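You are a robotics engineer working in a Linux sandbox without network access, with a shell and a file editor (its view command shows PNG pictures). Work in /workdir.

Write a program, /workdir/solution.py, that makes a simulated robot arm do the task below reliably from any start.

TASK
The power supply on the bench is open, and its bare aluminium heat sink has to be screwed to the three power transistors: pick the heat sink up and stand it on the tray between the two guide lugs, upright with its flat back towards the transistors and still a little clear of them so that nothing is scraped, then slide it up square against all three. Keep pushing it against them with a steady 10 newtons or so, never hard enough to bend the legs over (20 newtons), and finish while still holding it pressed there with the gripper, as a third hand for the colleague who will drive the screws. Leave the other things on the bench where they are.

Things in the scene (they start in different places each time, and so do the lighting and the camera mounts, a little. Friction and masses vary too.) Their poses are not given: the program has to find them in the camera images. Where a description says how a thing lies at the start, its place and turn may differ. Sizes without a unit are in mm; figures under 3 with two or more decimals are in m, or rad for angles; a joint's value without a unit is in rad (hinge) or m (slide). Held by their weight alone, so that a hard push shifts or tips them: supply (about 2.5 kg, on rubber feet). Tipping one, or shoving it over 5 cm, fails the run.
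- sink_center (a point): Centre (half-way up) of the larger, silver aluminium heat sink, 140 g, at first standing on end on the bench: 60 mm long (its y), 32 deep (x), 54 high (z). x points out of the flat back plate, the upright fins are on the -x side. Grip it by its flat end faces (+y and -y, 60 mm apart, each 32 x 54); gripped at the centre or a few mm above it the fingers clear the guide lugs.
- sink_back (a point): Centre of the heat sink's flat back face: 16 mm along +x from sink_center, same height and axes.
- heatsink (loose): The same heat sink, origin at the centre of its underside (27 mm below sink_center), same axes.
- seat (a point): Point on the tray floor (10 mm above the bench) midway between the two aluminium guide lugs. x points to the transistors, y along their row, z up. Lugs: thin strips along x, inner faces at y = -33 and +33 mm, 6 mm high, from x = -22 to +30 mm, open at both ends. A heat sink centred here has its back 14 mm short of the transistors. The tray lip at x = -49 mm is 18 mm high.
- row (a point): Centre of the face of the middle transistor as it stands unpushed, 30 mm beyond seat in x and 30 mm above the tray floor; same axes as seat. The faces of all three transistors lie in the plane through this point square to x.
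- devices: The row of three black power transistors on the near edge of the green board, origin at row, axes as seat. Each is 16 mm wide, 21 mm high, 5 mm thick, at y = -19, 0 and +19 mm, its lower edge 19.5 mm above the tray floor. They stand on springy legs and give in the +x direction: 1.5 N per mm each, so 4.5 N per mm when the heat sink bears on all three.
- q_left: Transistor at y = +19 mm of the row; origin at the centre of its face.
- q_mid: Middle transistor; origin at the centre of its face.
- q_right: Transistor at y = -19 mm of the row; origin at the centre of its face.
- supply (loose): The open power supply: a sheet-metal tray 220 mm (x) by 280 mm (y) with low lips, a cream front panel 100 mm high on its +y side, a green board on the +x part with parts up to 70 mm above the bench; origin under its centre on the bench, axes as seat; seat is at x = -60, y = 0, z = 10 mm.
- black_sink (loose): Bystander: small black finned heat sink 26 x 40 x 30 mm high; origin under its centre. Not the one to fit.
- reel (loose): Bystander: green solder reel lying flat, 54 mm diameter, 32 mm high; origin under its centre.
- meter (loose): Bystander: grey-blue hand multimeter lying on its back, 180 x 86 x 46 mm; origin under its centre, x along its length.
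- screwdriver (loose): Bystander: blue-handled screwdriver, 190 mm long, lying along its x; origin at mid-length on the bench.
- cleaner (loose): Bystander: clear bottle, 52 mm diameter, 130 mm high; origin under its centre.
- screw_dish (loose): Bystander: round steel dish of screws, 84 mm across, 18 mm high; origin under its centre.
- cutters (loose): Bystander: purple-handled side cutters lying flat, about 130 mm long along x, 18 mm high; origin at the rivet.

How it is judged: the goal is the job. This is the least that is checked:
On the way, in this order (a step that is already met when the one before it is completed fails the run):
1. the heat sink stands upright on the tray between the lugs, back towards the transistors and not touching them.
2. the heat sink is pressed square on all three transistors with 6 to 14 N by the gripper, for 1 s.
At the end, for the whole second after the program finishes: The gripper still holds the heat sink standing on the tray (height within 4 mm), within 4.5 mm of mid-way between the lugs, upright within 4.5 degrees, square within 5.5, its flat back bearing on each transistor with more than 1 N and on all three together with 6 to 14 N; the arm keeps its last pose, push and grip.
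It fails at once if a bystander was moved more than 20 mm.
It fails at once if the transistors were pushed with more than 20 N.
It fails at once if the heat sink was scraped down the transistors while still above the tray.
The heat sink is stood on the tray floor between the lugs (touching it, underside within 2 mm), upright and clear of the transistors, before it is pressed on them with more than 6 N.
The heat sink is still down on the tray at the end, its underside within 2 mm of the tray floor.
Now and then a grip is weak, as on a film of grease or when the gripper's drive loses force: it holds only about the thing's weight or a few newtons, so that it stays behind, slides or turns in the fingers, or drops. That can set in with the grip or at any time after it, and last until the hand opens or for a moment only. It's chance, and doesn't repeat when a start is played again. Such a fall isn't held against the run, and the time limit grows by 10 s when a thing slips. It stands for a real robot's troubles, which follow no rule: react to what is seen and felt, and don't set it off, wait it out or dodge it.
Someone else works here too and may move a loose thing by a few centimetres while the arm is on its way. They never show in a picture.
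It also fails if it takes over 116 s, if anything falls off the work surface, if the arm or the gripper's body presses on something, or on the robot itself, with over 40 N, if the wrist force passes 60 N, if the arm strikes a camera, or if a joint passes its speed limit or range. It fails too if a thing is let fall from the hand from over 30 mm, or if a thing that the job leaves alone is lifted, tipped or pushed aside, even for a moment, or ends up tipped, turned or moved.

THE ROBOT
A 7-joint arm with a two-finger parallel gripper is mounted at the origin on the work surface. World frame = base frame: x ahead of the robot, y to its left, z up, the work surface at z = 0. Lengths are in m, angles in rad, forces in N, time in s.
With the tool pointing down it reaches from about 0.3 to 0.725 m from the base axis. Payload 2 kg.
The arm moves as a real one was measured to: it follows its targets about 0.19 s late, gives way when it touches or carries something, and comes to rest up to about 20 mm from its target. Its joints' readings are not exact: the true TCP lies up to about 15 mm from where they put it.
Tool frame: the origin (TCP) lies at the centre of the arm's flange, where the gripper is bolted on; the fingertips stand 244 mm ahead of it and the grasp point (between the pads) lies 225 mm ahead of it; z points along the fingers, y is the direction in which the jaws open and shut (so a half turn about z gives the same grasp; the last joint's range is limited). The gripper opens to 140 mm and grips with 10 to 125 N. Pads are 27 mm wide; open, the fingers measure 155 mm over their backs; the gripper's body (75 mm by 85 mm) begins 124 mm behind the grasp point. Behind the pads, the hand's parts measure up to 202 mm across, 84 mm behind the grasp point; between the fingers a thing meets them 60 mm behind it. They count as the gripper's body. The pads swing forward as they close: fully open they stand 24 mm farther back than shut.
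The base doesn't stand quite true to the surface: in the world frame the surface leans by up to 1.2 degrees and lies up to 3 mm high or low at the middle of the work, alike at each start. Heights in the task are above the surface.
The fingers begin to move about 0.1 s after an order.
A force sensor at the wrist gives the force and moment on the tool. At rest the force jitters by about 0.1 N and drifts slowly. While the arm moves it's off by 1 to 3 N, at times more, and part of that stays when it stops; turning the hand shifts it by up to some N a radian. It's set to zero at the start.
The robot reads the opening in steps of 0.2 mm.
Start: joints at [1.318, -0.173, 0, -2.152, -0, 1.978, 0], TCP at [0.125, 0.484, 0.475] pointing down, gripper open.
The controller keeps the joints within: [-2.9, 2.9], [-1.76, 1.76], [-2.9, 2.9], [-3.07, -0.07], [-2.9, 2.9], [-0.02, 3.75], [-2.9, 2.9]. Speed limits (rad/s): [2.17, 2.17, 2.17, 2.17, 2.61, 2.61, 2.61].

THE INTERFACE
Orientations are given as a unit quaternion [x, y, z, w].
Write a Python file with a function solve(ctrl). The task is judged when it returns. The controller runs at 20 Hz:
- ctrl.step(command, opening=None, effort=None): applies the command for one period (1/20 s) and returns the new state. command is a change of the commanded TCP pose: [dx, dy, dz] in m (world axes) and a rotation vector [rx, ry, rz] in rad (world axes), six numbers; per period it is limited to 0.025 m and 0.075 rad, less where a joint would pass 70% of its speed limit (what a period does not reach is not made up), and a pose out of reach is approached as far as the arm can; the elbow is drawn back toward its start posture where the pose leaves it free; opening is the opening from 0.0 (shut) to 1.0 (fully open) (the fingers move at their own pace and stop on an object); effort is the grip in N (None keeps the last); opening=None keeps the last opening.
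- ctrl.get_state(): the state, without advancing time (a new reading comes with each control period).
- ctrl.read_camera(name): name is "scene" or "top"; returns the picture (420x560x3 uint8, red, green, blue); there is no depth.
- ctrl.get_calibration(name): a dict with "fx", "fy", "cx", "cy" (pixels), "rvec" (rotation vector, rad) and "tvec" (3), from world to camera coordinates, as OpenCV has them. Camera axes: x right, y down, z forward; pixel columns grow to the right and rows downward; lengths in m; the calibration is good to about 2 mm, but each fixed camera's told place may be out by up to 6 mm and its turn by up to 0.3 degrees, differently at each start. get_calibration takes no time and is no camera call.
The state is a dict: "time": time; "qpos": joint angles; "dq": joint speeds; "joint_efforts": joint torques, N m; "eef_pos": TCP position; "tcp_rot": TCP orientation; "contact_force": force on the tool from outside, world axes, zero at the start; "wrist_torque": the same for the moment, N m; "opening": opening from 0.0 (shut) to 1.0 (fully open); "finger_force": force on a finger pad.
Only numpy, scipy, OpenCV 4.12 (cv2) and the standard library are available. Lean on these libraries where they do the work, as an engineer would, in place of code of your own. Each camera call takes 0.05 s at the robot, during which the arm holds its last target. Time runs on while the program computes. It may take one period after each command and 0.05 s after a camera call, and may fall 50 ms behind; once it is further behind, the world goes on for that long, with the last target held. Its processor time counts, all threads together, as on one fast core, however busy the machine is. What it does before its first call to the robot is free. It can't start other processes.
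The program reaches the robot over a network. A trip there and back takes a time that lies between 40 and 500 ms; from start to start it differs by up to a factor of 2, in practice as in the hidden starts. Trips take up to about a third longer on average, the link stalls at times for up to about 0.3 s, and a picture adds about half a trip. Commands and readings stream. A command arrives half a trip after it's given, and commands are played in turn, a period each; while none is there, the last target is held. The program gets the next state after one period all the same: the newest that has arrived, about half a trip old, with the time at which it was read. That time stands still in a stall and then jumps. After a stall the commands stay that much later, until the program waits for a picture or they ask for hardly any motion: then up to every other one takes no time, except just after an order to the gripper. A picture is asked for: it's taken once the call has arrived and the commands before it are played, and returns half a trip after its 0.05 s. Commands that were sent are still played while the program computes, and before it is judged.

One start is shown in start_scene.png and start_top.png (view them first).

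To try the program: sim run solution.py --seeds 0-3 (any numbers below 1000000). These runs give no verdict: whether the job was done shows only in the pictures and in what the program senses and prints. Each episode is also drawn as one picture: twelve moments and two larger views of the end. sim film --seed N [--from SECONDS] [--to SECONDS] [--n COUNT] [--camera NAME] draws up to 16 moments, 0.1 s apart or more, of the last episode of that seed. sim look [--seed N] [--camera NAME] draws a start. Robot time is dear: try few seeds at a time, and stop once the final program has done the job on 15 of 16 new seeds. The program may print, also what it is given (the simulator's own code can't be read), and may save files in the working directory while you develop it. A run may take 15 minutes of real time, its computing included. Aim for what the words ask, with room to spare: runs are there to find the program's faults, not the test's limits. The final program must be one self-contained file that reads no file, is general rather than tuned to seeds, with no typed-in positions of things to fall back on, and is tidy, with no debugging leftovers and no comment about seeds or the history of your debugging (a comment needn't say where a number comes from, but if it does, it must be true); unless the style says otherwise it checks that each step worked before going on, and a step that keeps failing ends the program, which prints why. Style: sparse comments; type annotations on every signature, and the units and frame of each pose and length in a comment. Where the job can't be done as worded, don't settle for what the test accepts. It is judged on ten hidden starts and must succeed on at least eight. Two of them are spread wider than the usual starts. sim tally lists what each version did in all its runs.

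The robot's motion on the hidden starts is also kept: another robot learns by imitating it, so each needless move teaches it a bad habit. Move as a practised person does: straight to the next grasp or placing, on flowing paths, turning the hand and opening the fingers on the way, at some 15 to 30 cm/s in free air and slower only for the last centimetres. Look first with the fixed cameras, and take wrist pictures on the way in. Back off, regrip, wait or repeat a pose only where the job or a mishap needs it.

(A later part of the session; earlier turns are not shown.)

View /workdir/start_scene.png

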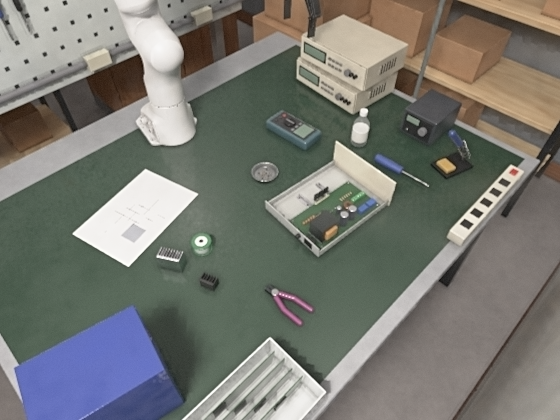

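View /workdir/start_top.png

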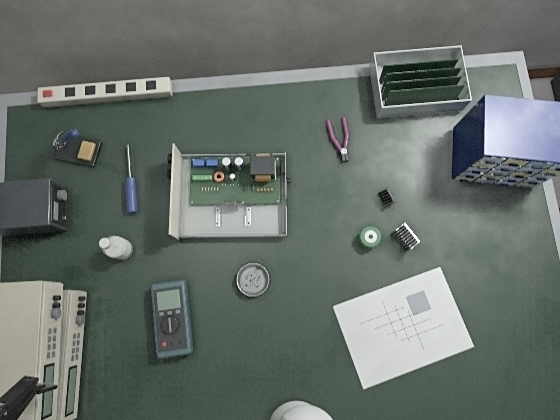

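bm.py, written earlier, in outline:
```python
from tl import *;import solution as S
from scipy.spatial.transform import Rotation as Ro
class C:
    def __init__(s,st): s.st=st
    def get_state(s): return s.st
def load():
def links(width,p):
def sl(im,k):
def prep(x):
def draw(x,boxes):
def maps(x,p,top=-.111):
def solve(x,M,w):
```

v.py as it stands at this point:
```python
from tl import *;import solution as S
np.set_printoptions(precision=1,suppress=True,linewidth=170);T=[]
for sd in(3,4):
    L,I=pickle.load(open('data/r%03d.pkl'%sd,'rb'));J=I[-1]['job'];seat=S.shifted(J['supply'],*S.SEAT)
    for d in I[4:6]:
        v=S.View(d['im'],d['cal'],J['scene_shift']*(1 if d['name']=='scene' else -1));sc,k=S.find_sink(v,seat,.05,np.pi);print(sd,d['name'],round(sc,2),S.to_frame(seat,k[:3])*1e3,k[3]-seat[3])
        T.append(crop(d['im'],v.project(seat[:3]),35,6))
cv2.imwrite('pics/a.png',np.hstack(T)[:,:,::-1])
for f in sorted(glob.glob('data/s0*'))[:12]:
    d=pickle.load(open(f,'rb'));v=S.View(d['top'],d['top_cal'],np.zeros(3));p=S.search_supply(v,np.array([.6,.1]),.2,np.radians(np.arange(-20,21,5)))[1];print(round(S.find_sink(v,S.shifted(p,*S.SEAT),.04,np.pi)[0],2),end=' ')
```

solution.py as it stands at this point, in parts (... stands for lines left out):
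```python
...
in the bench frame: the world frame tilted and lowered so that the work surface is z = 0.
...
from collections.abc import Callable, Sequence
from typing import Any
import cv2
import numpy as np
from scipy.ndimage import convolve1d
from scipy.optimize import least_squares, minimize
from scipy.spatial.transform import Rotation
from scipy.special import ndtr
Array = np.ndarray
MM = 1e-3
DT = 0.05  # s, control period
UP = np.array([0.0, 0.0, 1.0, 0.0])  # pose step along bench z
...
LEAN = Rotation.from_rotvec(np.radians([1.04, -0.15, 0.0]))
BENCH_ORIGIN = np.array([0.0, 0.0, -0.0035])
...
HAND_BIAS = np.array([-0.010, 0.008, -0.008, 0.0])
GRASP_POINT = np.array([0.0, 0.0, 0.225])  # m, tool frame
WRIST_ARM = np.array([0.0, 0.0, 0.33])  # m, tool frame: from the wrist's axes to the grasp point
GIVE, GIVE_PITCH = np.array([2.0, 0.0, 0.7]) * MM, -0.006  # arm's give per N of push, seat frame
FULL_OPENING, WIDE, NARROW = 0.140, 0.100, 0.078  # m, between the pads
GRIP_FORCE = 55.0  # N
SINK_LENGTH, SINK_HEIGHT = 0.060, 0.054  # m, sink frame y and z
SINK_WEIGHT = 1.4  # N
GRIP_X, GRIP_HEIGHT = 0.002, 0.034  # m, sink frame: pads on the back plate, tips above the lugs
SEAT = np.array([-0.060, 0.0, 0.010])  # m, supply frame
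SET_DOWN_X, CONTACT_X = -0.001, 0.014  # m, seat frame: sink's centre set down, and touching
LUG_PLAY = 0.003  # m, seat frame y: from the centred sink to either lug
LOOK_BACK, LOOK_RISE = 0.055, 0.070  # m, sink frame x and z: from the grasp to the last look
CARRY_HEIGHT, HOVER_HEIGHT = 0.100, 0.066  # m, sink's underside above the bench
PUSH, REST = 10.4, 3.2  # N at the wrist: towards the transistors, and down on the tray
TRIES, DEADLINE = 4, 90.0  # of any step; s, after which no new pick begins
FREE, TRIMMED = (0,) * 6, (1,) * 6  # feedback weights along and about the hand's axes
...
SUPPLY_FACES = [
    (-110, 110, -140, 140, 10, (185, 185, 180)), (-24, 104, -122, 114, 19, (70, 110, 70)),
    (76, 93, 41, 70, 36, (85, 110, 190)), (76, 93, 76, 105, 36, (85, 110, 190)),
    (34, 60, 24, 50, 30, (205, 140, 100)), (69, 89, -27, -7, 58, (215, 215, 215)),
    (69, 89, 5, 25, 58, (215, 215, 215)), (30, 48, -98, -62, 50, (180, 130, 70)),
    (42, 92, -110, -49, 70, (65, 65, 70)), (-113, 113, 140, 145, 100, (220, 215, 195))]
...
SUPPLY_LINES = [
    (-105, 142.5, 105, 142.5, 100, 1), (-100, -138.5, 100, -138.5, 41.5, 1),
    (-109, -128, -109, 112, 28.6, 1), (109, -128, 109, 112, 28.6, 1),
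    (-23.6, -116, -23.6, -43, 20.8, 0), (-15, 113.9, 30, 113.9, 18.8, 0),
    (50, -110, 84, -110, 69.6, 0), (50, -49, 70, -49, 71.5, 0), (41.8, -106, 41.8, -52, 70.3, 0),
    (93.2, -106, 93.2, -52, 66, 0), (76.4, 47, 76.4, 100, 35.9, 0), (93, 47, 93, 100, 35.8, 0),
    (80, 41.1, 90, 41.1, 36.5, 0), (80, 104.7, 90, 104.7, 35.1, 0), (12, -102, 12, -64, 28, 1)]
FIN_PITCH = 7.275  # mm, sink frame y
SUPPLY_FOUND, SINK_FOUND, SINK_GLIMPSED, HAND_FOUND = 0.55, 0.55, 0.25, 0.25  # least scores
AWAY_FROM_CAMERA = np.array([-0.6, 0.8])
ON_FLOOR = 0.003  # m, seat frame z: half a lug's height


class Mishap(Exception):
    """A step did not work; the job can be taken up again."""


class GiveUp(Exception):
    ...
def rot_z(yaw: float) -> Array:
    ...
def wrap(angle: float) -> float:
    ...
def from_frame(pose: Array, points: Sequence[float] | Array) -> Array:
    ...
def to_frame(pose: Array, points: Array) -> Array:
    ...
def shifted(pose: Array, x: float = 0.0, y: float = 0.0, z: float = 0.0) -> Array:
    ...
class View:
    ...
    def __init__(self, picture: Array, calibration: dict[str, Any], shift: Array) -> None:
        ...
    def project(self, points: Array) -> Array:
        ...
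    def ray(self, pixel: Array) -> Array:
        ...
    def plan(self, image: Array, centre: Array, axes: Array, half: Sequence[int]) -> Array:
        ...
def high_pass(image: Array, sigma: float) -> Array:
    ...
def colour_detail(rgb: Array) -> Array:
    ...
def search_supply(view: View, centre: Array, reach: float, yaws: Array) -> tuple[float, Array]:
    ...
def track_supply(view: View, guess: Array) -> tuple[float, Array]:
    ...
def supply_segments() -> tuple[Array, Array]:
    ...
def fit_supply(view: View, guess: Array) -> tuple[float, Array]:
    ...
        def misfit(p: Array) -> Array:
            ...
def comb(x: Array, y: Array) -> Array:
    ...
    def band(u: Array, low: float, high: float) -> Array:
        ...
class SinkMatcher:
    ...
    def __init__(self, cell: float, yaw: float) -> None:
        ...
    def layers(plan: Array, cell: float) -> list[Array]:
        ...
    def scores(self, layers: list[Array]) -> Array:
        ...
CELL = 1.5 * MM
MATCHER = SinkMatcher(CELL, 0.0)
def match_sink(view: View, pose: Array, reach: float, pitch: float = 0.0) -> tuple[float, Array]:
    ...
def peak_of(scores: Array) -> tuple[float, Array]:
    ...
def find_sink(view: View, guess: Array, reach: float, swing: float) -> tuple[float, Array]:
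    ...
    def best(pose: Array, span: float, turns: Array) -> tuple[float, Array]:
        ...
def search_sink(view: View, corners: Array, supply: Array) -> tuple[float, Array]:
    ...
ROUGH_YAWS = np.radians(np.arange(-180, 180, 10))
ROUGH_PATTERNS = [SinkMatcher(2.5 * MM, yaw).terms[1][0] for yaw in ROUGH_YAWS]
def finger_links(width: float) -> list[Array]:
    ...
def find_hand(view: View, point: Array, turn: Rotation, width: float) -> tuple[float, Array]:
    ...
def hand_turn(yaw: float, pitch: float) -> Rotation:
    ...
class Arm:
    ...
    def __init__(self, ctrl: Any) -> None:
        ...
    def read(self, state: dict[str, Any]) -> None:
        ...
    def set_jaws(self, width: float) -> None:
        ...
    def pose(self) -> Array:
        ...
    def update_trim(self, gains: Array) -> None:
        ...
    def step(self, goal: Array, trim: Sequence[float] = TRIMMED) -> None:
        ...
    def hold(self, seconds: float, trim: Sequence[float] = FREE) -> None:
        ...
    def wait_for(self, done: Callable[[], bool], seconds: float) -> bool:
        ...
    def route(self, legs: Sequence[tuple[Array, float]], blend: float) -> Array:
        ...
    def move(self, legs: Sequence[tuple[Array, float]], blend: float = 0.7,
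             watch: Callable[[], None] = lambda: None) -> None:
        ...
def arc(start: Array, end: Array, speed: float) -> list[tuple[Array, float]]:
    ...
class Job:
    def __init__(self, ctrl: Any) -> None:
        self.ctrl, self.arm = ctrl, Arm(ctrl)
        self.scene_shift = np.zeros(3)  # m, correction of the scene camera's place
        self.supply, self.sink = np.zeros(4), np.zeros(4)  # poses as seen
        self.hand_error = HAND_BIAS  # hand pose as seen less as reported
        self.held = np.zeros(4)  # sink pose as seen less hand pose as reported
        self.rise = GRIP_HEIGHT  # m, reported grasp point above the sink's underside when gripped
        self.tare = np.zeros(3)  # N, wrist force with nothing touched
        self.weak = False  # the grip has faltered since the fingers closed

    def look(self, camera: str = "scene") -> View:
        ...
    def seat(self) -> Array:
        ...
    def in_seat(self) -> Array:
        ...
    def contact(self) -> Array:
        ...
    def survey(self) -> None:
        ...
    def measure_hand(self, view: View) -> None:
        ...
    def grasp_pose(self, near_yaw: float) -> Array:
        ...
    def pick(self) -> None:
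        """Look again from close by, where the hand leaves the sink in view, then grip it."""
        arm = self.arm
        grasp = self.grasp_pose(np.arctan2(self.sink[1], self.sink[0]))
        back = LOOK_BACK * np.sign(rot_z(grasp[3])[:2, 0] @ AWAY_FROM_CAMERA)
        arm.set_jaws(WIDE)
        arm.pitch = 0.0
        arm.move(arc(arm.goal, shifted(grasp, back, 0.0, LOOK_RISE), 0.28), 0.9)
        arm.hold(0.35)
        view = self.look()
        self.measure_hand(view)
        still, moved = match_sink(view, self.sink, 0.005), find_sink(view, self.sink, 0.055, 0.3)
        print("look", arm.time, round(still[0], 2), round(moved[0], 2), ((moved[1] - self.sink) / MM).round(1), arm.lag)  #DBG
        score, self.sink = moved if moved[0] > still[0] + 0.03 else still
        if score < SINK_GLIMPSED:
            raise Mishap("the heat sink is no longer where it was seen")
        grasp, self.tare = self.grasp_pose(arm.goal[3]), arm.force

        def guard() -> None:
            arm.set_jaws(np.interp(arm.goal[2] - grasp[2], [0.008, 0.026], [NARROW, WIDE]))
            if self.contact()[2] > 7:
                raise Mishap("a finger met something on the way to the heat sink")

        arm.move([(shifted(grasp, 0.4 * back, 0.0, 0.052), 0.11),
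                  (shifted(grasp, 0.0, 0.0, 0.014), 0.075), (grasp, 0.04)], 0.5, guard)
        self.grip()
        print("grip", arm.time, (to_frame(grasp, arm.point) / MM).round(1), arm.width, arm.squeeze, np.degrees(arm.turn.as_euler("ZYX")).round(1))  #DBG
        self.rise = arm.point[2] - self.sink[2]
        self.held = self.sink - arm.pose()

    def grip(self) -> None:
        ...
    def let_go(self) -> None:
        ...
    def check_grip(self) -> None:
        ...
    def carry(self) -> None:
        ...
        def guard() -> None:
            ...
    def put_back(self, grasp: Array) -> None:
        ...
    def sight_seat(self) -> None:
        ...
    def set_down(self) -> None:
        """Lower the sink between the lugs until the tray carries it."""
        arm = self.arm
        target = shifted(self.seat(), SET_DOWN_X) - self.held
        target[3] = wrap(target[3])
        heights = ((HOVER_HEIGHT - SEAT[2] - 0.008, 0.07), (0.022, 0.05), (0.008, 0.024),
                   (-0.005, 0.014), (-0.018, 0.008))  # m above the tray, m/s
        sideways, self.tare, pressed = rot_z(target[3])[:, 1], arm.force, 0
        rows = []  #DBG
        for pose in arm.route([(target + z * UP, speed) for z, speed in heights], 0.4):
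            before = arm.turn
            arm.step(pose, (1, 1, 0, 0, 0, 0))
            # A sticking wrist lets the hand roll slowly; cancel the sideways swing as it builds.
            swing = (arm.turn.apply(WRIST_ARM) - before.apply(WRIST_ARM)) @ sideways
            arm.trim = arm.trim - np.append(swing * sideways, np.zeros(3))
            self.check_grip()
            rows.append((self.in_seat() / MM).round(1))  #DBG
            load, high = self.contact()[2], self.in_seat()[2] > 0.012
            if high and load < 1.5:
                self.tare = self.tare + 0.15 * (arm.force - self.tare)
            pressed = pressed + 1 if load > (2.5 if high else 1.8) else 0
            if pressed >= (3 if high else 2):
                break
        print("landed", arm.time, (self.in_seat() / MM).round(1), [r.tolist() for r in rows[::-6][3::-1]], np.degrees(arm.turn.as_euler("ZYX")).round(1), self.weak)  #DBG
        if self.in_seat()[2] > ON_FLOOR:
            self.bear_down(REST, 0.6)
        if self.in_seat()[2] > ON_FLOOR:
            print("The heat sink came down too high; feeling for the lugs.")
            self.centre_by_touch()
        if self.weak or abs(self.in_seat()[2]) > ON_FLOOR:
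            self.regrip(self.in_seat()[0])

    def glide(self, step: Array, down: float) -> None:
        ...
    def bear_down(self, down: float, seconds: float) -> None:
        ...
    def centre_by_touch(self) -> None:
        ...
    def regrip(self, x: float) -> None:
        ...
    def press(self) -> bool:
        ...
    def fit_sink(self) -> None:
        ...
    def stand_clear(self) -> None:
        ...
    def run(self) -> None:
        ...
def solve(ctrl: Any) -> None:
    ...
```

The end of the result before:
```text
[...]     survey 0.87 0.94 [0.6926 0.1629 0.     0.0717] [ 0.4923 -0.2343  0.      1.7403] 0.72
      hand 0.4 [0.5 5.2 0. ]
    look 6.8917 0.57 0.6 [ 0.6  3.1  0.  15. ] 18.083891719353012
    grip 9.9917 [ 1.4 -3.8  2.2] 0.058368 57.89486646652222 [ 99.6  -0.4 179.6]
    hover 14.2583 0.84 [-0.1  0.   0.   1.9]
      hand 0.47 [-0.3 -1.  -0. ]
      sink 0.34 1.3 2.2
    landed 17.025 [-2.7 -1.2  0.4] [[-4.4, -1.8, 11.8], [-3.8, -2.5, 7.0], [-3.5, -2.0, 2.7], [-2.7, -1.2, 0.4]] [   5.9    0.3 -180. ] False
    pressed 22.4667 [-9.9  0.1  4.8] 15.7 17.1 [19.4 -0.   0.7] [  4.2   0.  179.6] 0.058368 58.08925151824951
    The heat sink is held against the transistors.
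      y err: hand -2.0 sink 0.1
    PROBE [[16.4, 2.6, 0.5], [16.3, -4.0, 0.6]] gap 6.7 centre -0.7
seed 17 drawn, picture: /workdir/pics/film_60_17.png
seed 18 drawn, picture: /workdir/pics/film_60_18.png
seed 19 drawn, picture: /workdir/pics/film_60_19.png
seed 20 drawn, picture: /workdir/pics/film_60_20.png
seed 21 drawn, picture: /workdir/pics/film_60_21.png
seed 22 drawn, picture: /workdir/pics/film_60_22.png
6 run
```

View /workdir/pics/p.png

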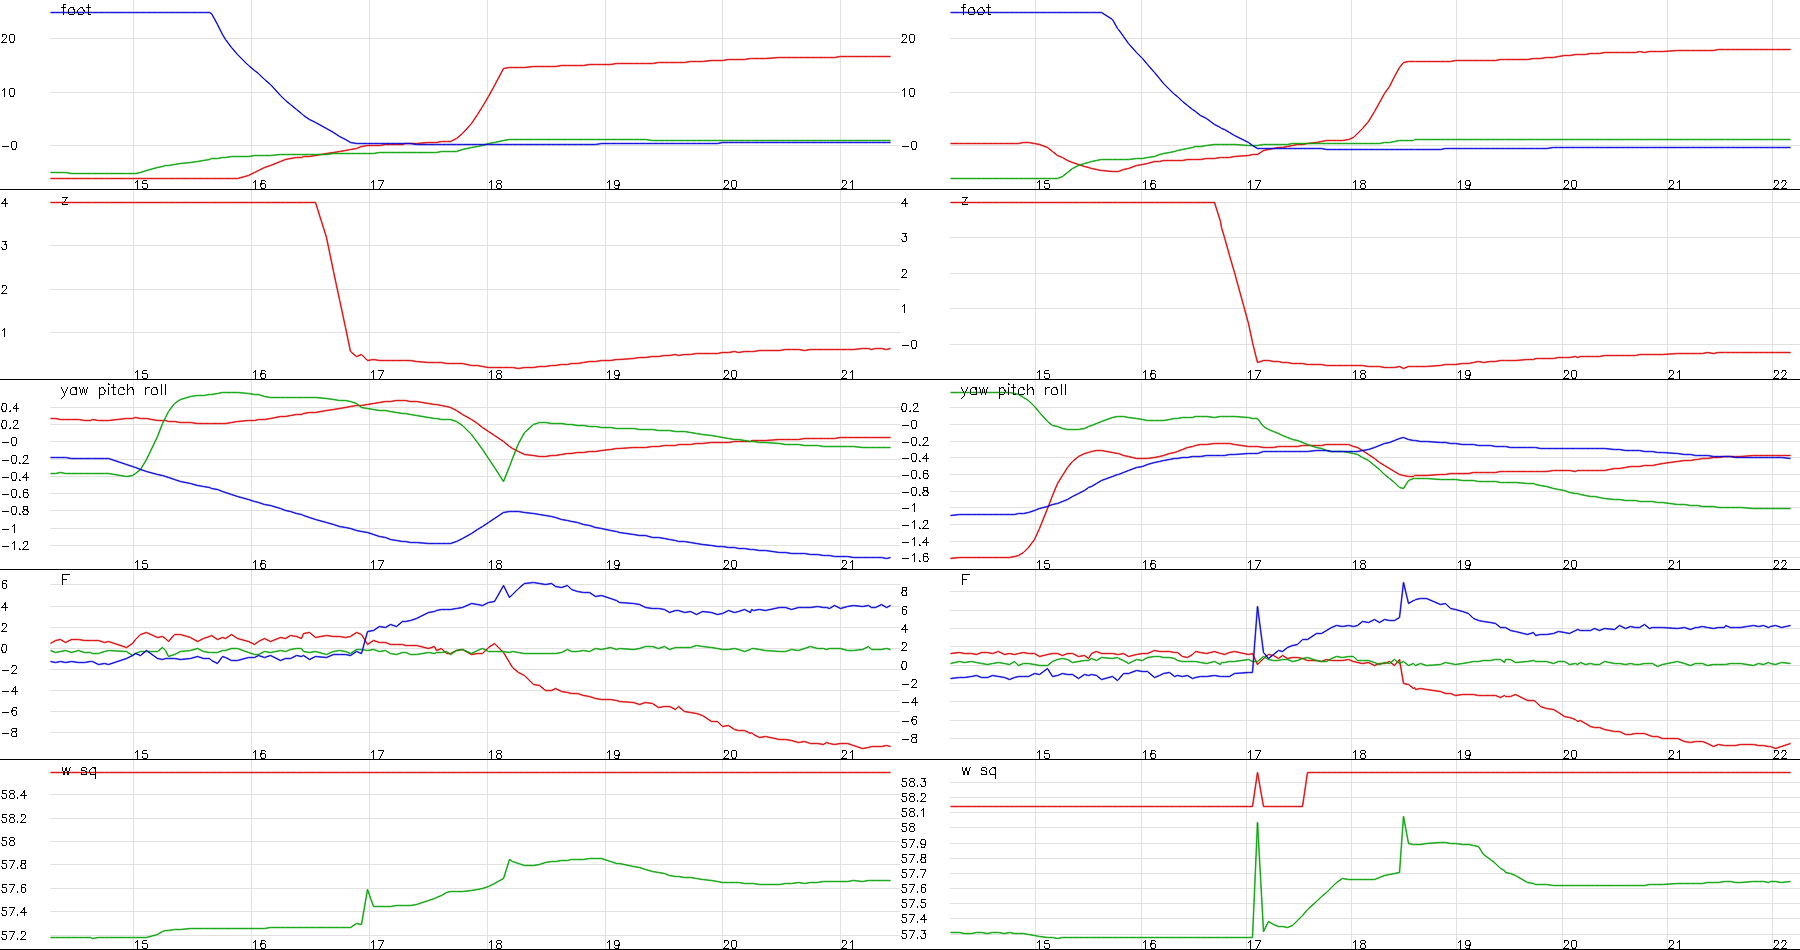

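```bash
cd /workdir; python3 - <<'E'
from bm import *
for sd,t in((13,5.3),(16,5.9),(18,5.9),(20,5.1)):
    L,I=pickle.load(open('data/r%03d.pkl'%sd,'rb'));s=I[2]['job']['sink'][:3]+[0,0,.027];l=min(L,key=lambda l:abs(l['st']['time']-t));a=A(l['st'])
    print(sd,l['st']['time'],(a.point-s)*1e3,np.linalg.norm(a.point-s),np.linalg.norm(A(I[2]['st']).point-s))
s=open('solution.py').read()
def R(a,b):
    global s
    assert a in s,a
    s=s.replace(a,b)
R("0.6 * y","0.8 * y");R("4, 90.0","4, 85.0")
R("AWAY_FROM_CAMERA = np.array([-0.6, 0.8])\n","")
R("        back = LOOK_BACK * np.sign(rot_z(grasp[3])[:2, 0] @ AWAY_FROM_CAMERA)\n","""        sight = (grasp[:3] - self.empty.eye) @ rot_z(grasp[3] + 0.5)  # turned to the arm's side
        back = np.copysign(LOOK_BACK, sight[0])
""")
R('''        score, self.sink = moved if moved[0] > still[0] + 0.03 else still
        if score < (SINK_FOUND if again else SINK_GLIMPSED):
            raise Lost("the heat sink is no longer where it was seen")
''','''        score, sink = moved if moved[0] > still[0] + 0.03 else still
        if score > (SINK_FOUND if again else SINK_GLIMPSED):
            self.sink = sink
        elif again or not self.hidden:
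            self.hidden = not again
            raise Lost("the heat sink is not to be seen where it stood")
''')
R("        self.weak = False  #","        self.hidden = False  # the close look has failed once; next time the top camera must do\n        self.weak = False  #")
R('''        for pose in arm.route([(target + z * UP, speed) for z, speed in heights], 0.4):
            before = arm.turn
            arm.step(pose, (1, 1, 0, 0, 0, 0))
''','''        path = arm.route([(target + z * UP, speed) for z, speed in heights], 0.4)
        progress = 0.0
        while progress < len(path) - 1:
            before = arm.turn
            pose = np.array([np.interp(progress, range(len(path)), c) for c in path.T])
            arm.step(pose, (1, 1, 0, 0, 0, 0))
            off_centre = abs(self.in_seat()[1]) if 0.007 < pose[2] - target[2] < 0.018 else 0.0
            progress += np.interp(off_centre, [0.0012, 0.003], [1.0, 0.35])
''')
open('solution.py','w').write(s)
E
cat > sv.py <<'E'
def solve(ctrl):
    cv2.setNumThreads(1);np.set_printoptions(suppress=True);j=Job(ctrl);j.survey();print('diff %.2f r %.2f seat r %.2f'%(wrap(j.sink[3]-np.arctan2(j.sink[1],j.sink[0])),np.hypot(*j.sink[:2]),np.hypot(*j.seat()[:2])))
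E
cat solution.py sv.py > dev2.py; sim run dev2.py --seeds 40-69 | grep -v -e peaks -e printed -e drawn | cut -c1-110 | sed 's/: ran.*//' | paste - - -
```

```text
13 5.3083 [ 80.8 198.2 149.8] 0.26127467497331247 0.10024337478317827
16 5.9 [ 85.5 204.3 142.8] 0.2635329542487733 0.09808077836611147
18 5.8833 [ 25.7 178.4 110.1] 0.21118332941006623 0.09641740824022346
20 5.1167 [ 44.1 237.9 131.2] 0.2752035795162103 0.09852412020114396
seed 40	    survey 0.68 0.87 [ 0.6484  0.1415  0.     -0.2268] [ 0.5343 -0.3106  0.     -2.7575] 0.76	    diff -2.23 r 0.62 seat r 0.61
seed 41	    survey 0.9 1.0 [0.5953 0.2281 0.     0.1548] [ 0.4888 -0.3137  0.     -2.0444] 0.8	    diff -1.47 r 0.58 seat r 0.58
seed 42	    survey 0.9 0.97 [ 0.6898 -0.0058  0.      0.0945] [ 0.4706 -0.2608  0.     -0.9077] 0.84	    diff -0.40 r 0.54 seat r 0.63
seed 43	    survey 0.94 0.84 [0.5875 0.0218 0.     0.1639] [ 0.4968 -0.3079  0.     -2.9321] 0.83	    diff -2.38 r 0.58 seat r 0.53
seed 44	    survey 0.84 0.97 [0.6109 0.114  0.     0.2332] [ 0.4334 -0.281   0.      2.3635] 0.83	    diff 2.94 r 0.52 seat r 0.56
seed 45	    survey 0.81 0.94 [0.7019 0.0497 0.     0.1562] [ 0.4568 -0.3098  0.     -2.9871] 0.85	    diff -2.39 r 0.55 seat r 0.64
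seed 46	    survey 0.9 0.94 [0.6418 0.034  0.     0.0601] [ 0.4186 -0.1576  0.      0.6481] 0.77	    diff 1.01 r 0.45 seat r 0.58
seed 47	    survey 0.9 0.97 [ 0.6575  0.1335  0.     -0.1971] [ 0.3675 -0.3696  0.     -2.568 ] 0.8	    diff -1.78 r 0.52 seat r 0.62
seed 48	    survey 0.87 0.97 [0.6392 0.0205 0.     0.0949] [ 0.5365 -0.3534  0.     -0.7631] 0.8	    diff -0.18 r 0.64 seat r 0.58
seed 49	    survey 0.84 0.94 [0.5884 0.017  0.     0.06  ] [ 0.5857 -0.2883  0.     -2.9021] 0.81	    diff -2.44 r 0.65 seat r 0.53
seed 50	    survey 0.9 0.97 [0.5661 0.1064 0.     0.2359] [ 0.4395 -0.4309  0.     -0.7781] 0.83	    diff -0.00 r 0.62 seat r 0.52
seed 51	    survey 0.97 0.94 [ 0.5533 -0.0384  0.     -0.1399] [ 0.5809 -0.3944  0.      2.9171] 0.8	    diff -2.77 r 0.70 seat r 0.49
seed 52	    survey 0.94 1.0 [ 0.6321  0.0472  0.     -0.2481] [ 0.4226 -0.2675  0.     -0.6036] 0.81	    diff -0.04 r 0.50 seat r 0.58
seed 53	    survey 0.94 0.84 [0.6054 0.1664 0.     0.2186] [ 0.4684 -0.1737  0.      1.4463] 0.74	    diff 1.80 r 0.50 seat r 0.57
seed 54	    survey 0.77 0.94 [0.5782 0.0855 0.     0.0315] [ 0.4597 -0.3346  0.     -2.8125] 0.84	    diff -2.18 r 0.57 seat r 0.52
seed 55	    survey 0.97 0.9 [ 0.5546  0.1716  0.     -0.1374] [ 0.381  -0.4159  0.     -2.7425] 0.74	    diff -1.91 r 0.56 seat r 0.53
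seed 56	    survey 0.94 0.9 [0.6676 0.0607 0.     0.108 ] [ 0.5797 -0.3008  0.      0.8377] 0.69	    diff 1.32 r 0.65 seat r 0.61
seed 57	    survey 0.81 0.81 [ 0.6612  0.1474  0.     -0.0882] [ 0.3241 -0.3105  0.      1.0272] 0.64	    diff 1.79 r 0.45 seat r 0.62
seed 58	    survey 0.81 1.0 [ 0.6914  0.1758  0.     -0.1492] [ 0.5711 -0.1876  0.      1.1867] 0.73	    diff 1.50 r 0.60 seat r 0.66
seed 59	    survey 0.97 0.97 [ 0.5273  0.0845  0.     -0.0652] [ 0.4476 -0.2043  0.      0.4141] 0.85	    diff 0.84 r 0.49 seat r 0.48
seed 60	    survey 1.0 1.0 [ 0.5193 -0.0644  0.      0.241 ] [ 0.6093 -0.3767  0.      0.9972] 0.81	    diff 1.55 r 0.72 seat r 0.47
seed 61	    survey 0.81 0.94 [0.6489 0.0297 0.     0.0977] [ 0.5234 -0.2021  0.      2.4485] 0.77	    diff 2.82 r 0.56 seat r 0.59
seed 62	    survey 0.87 1.0 [ 0.5847  0.2164  0.     -0.1058] [ 0.5168 -0.3355  0.      0.08  ] 0.79	    diff 0.66 r 0.62 seat r 0.57
seed 63	    survey 0.97 0.97 [ 0.5263  0.1873  0.     -0.0041] [ 0.5537 -0.3057  0.     -3.0766] 0.8	    diff -2.57 r 0.63 seat r 0.50
seed 64	    survey 0.87 0.81 [ 0.6753  0.1546  0.     -0.0917] [ 0.4525 -0.4839  0.     -1.3163] 0.78	    diff -0.50 r 0.66 seat r 0.64
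seed 65	    survey 0.84 0.9 [ 0.5042  0.024   0.     -0.1363] [ 0.4068 -0.3913  0.      0.5186] 0.81	    diff 1.28 r 0.56 seat r 0.45
seed 66	    survey 0.84 0.87 [0.5575 0.0341 0.     0.0578] [ 0.5331 -0.3605  0.      0.7931] 0.79	    diff 1.39 r 0.64 seat r 0.50
seed 67	    survey 0.94 0.71 [ 0.6823 -0.0614  0.     -0.1034] [ 0.5406 -0.3109  0.     -2.4785] 0.8	    diff -1.96 r 0.62 seat r 0.63
seed 68	    survey 0.97 1.0 [0.5302 0.1075 0.     0.0634] [ 0.5679 -0.3713  0.     -0.9077] 0.8	    diff -0.33 r 0.68 seat r 0.48
seed 69	    survey 0.9 0.97 [0.609 0.172 0.    0.116] [ 0.4457 -0.3266  0.     -2.1294] 0.8	    diff -1.50 r 0.55 seat r 0.57
30 run
```

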